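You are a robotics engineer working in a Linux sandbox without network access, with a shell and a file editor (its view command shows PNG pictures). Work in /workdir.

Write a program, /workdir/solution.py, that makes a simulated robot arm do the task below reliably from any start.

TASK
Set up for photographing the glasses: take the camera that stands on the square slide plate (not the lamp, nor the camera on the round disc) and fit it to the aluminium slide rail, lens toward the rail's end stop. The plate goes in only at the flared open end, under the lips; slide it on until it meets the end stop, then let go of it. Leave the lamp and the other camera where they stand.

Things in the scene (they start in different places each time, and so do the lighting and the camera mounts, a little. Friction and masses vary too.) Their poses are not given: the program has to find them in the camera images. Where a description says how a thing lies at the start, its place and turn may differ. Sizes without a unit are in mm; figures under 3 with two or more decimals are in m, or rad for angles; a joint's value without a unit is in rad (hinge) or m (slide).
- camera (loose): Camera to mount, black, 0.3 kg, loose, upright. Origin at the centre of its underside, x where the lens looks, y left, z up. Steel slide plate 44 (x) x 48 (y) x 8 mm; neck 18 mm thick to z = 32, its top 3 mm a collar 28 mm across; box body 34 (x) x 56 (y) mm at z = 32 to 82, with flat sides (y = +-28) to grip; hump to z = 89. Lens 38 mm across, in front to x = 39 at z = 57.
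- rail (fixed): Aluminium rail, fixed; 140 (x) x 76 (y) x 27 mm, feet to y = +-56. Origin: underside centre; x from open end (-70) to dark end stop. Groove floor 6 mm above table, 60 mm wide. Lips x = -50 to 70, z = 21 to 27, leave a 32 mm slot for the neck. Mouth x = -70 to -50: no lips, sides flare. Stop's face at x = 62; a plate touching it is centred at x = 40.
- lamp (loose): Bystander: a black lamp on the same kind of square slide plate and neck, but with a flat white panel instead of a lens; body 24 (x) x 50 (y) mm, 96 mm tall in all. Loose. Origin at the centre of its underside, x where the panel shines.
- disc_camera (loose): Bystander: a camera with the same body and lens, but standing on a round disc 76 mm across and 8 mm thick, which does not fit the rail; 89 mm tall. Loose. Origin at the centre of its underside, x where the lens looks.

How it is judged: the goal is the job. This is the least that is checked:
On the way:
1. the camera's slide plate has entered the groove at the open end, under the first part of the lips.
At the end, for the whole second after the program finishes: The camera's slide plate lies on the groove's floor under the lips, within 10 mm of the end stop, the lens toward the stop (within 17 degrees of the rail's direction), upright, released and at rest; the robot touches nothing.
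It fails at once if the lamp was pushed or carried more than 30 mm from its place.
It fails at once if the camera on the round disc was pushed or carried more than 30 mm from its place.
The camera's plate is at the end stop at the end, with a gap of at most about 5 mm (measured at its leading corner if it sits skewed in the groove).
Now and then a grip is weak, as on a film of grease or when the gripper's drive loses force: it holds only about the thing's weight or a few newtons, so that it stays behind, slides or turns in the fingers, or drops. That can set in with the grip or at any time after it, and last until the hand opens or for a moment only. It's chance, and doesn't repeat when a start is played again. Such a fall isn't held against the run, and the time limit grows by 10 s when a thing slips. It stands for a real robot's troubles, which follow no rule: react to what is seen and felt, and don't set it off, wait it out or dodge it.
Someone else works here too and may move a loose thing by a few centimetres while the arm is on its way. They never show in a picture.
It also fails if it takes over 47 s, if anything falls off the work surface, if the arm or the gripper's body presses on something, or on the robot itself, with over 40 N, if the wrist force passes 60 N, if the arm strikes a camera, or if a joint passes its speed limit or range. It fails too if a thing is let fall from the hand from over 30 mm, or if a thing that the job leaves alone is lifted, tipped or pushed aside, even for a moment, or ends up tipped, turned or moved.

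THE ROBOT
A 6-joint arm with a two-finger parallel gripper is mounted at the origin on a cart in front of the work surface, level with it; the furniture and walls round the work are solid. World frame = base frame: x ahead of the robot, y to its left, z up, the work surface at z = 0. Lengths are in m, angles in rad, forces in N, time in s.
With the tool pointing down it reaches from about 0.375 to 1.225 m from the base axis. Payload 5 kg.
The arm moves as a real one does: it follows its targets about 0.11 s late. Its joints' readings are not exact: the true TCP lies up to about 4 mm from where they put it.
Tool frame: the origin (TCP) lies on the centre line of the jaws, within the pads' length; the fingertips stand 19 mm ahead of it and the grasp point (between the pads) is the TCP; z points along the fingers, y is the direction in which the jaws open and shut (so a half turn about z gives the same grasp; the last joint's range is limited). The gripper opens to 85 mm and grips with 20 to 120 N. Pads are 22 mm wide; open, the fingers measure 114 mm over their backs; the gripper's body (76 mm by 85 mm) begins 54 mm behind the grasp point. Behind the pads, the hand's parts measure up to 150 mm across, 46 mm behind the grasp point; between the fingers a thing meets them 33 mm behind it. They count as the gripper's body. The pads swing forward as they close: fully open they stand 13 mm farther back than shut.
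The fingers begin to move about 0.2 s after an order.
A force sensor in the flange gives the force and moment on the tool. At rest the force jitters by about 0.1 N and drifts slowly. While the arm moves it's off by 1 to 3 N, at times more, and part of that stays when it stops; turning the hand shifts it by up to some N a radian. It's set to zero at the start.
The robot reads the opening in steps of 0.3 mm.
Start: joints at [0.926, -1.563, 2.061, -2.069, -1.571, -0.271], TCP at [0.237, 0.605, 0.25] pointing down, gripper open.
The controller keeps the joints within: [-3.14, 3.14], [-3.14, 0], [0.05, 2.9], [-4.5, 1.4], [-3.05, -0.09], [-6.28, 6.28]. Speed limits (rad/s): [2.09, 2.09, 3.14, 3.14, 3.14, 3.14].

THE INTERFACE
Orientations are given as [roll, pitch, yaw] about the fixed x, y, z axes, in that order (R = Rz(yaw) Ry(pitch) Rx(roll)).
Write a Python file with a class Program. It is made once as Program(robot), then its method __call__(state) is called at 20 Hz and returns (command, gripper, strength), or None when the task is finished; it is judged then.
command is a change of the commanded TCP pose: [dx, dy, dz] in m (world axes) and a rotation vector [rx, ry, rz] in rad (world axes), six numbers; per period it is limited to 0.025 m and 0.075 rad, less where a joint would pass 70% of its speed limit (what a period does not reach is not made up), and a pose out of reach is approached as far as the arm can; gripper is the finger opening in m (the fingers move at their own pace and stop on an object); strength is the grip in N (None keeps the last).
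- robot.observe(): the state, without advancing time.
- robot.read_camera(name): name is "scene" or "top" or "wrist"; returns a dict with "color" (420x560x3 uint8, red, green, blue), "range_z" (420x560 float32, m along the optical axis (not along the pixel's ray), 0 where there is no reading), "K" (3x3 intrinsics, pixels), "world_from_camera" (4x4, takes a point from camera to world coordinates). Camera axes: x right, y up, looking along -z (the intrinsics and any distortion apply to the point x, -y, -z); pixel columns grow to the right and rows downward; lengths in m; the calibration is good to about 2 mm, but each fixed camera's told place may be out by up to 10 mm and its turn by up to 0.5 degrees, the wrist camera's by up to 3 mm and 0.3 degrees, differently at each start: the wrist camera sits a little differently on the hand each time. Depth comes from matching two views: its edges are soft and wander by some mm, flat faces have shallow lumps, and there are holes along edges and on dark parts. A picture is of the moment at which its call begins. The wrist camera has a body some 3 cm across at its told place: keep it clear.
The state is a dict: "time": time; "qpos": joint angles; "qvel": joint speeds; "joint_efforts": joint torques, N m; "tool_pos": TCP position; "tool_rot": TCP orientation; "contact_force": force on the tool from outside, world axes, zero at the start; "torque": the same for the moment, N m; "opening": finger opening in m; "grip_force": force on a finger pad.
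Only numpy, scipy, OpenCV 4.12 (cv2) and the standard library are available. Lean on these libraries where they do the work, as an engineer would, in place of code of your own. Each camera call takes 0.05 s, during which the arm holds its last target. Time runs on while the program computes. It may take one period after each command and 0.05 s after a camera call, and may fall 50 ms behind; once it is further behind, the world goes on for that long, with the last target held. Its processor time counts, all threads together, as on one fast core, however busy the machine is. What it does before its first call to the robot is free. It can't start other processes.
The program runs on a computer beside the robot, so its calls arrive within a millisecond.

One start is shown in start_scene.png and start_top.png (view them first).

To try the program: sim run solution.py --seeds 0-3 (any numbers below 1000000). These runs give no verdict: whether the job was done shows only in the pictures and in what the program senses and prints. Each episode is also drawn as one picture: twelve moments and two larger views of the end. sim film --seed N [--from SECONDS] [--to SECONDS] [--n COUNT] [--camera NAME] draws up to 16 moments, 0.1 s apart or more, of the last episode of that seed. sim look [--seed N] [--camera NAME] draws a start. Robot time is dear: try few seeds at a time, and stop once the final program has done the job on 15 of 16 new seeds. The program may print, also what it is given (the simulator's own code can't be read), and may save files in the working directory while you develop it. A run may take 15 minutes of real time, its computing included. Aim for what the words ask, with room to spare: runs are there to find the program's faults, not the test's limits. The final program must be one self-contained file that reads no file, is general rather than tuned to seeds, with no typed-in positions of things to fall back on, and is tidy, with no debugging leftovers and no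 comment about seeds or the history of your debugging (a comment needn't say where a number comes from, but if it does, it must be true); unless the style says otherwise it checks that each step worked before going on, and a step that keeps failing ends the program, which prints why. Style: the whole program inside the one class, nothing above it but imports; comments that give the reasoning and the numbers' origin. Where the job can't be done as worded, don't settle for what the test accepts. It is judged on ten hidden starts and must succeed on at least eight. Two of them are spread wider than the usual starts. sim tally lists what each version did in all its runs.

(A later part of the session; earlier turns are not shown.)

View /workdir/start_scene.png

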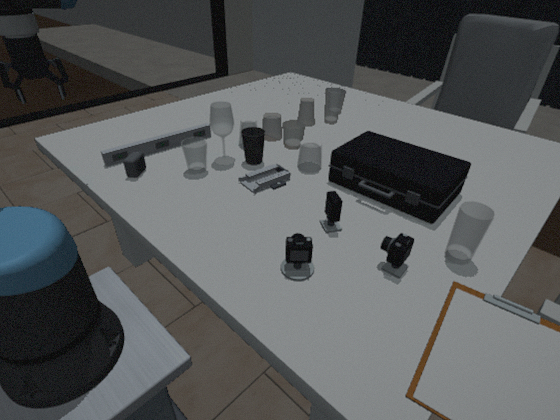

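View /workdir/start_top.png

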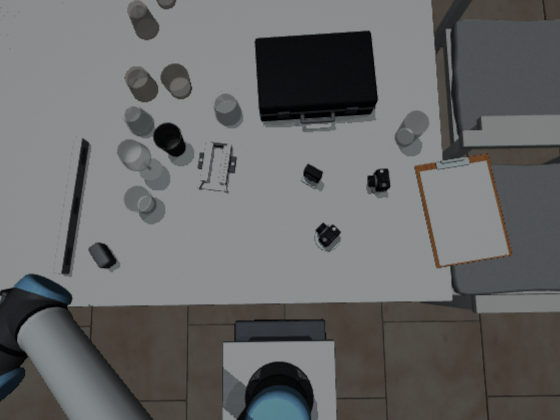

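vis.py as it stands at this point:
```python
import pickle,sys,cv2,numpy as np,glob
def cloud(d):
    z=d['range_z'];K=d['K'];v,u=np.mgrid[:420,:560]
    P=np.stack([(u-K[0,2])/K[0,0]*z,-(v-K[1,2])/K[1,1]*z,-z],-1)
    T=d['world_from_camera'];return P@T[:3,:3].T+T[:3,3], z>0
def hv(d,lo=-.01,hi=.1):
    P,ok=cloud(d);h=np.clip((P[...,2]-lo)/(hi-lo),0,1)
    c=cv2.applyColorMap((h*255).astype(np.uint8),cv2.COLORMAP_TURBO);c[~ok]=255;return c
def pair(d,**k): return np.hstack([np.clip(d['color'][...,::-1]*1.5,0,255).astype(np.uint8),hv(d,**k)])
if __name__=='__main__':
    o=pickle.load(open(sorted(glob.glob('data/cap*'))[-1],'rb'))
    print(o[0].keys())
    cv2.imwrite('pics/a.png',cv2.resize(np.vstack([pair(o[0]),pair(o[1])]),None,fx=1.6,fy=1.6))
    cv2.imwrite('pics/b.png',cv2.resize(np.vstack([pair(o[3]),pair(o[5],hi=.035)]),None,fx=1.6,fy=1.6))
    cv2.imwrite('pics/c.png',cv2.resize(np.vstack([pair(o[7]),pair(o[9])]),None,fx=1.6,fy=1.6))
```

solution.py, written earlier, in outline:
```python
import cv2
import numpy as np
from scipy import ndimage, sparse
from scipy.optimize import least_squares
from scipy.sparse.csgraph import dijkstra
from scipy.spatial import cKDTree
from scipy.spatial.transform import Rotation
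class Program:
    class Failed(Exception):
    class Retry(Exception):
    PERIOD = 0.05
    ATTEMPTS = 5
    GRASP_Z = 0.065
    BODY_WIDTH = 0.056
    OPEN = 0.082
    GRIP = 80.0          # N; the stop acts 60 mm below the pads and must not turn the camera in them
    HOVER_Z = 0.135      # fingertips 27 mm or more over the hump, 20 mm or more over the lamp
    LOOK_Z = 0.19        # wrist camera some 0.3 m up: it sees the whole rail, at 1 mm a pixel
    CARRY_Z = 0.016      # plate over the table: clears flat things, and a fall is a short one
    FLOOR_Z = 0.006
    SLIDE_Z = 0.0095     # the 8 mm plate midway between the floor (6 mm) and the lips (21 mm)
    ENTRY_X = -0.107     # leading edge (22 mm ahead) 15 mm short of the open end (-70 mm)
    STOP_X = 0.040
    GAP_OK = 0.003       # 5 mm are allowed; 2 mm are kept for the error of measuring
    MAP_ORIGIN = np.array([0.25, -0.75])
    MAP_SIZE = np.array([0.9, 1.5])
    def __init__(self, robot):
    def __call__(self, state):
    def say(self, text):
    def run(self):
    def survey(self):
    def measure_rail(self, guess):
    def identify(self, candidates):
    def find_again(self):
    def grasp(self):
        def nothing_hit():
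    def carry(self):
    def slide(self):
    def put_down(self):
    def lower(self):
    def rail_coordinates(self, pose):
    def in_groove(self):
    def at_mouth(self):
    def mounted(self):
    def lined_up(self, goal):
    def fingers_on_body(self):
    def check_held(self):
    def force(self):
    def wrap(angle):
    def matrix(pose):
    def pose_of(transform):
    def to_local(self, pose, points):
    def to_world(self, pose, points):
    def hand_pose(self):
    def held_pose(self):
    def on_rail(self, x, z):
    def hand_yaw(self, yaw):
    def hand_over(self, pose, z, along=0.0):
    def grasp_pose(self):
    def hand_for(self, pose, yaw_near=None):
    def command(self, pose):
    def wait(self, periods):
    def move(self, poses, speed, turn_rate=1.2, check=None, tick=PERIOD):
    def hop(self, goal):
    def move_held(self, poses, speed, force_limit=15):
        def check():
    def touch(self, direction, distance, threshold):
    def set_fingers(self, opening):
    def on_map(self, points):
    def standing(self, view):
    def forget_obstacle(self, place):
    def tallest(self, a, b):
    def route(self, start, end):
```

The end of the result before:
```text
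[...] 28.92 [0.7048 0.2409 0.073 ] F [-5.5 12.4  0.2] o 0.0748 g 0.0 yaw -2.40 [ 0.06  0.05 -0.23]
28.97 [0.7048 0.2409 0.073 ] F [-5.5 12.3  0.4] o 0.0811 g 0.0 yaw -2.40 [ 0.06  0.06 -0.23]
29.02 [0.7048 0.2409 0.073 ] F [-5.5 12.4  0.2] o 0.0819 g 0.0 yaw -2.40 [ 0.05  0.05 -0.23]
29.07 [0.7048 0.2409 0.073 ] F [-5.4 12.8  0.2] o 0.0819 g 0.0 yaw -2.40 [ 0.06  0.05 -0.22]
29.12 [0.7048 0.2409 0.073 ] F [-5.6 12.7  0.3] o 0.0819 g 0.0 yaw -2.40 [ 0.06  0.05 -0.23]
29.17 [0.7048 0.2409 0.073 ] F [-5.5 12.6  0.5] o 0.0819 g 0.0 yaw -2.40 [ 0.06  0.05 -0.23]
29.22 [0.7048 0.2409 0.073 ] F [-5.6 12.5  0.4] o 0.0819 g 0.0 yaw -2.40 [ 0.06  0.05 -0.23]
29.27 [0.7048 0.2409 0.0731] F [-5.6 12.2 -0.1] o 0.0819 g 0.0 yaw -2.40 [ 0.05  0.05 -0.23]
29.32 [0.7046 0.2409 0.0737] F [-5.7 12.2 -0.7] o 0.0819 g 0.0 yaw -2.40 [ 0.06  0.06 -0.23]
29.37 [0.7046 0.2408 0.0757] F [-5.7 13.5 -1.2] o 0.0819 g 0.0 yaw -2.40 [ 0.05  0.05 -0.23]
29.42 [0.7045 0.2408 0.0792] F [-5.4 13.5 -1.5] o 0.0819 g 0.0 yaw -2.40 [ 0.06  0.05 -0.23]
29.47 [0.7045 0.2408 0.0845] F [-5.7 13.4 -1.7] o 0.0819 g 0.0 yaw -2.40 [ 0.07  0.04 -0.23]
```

```bash
cd /workdir; cat > rt.py <<'E'
from vis import *
from solution import Program
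np.set_printoptions(precision=4,suppress=True,linewidth=160)
f,L,rail=pickle.load(open(f'data/run{sys.argv[1]}.pkl','rb'))
f=[d for d in f if d['tag']=='look']
class R:
    d=f[0]
    def observe(s): return s.d['st']
    def read_camera(s,n): return s.d
r=R();p=Program(r);p.survey();p.rail=rail
k=[i for i,d in enumerate(f) if d['name']=='top'][1]
ims=[]
for i in (0,k,k+1,k+2):
    r.d=f[i];p.state=r.d['st'];O=p.standing(p.look(f[i]['name']))
    im=np.full((600,900,3),255,np.uint8)
    px=lambda q:(int(450-q[1]*900),int(600-(q[0]-.3)*900))
    col=cv2.applyColorMap(np.clip(O[:,2]/.22*255,0,255).astype(np.uint8)[:,None],cv2.COLORMAP_TURBO)[:,0]
    for q,c in zip(O,col): cv2.circle(im,px(q),2,c.tolist(),-1)
    cv2.circle(im,px(f[k]['st']['tool_pos']),45,(0,0,0));cv2.circle(im,px(p.on_rail(-.107,0)),45,(0,0,0))
    ims.append(im)
cv2.imwrite('pics/a.png',np.vstack([np.hstack(ims[:2]),np.hstack(ims[2:])]))
E
python3 rt.py 21424579
```

View /workdir/pics/a.png

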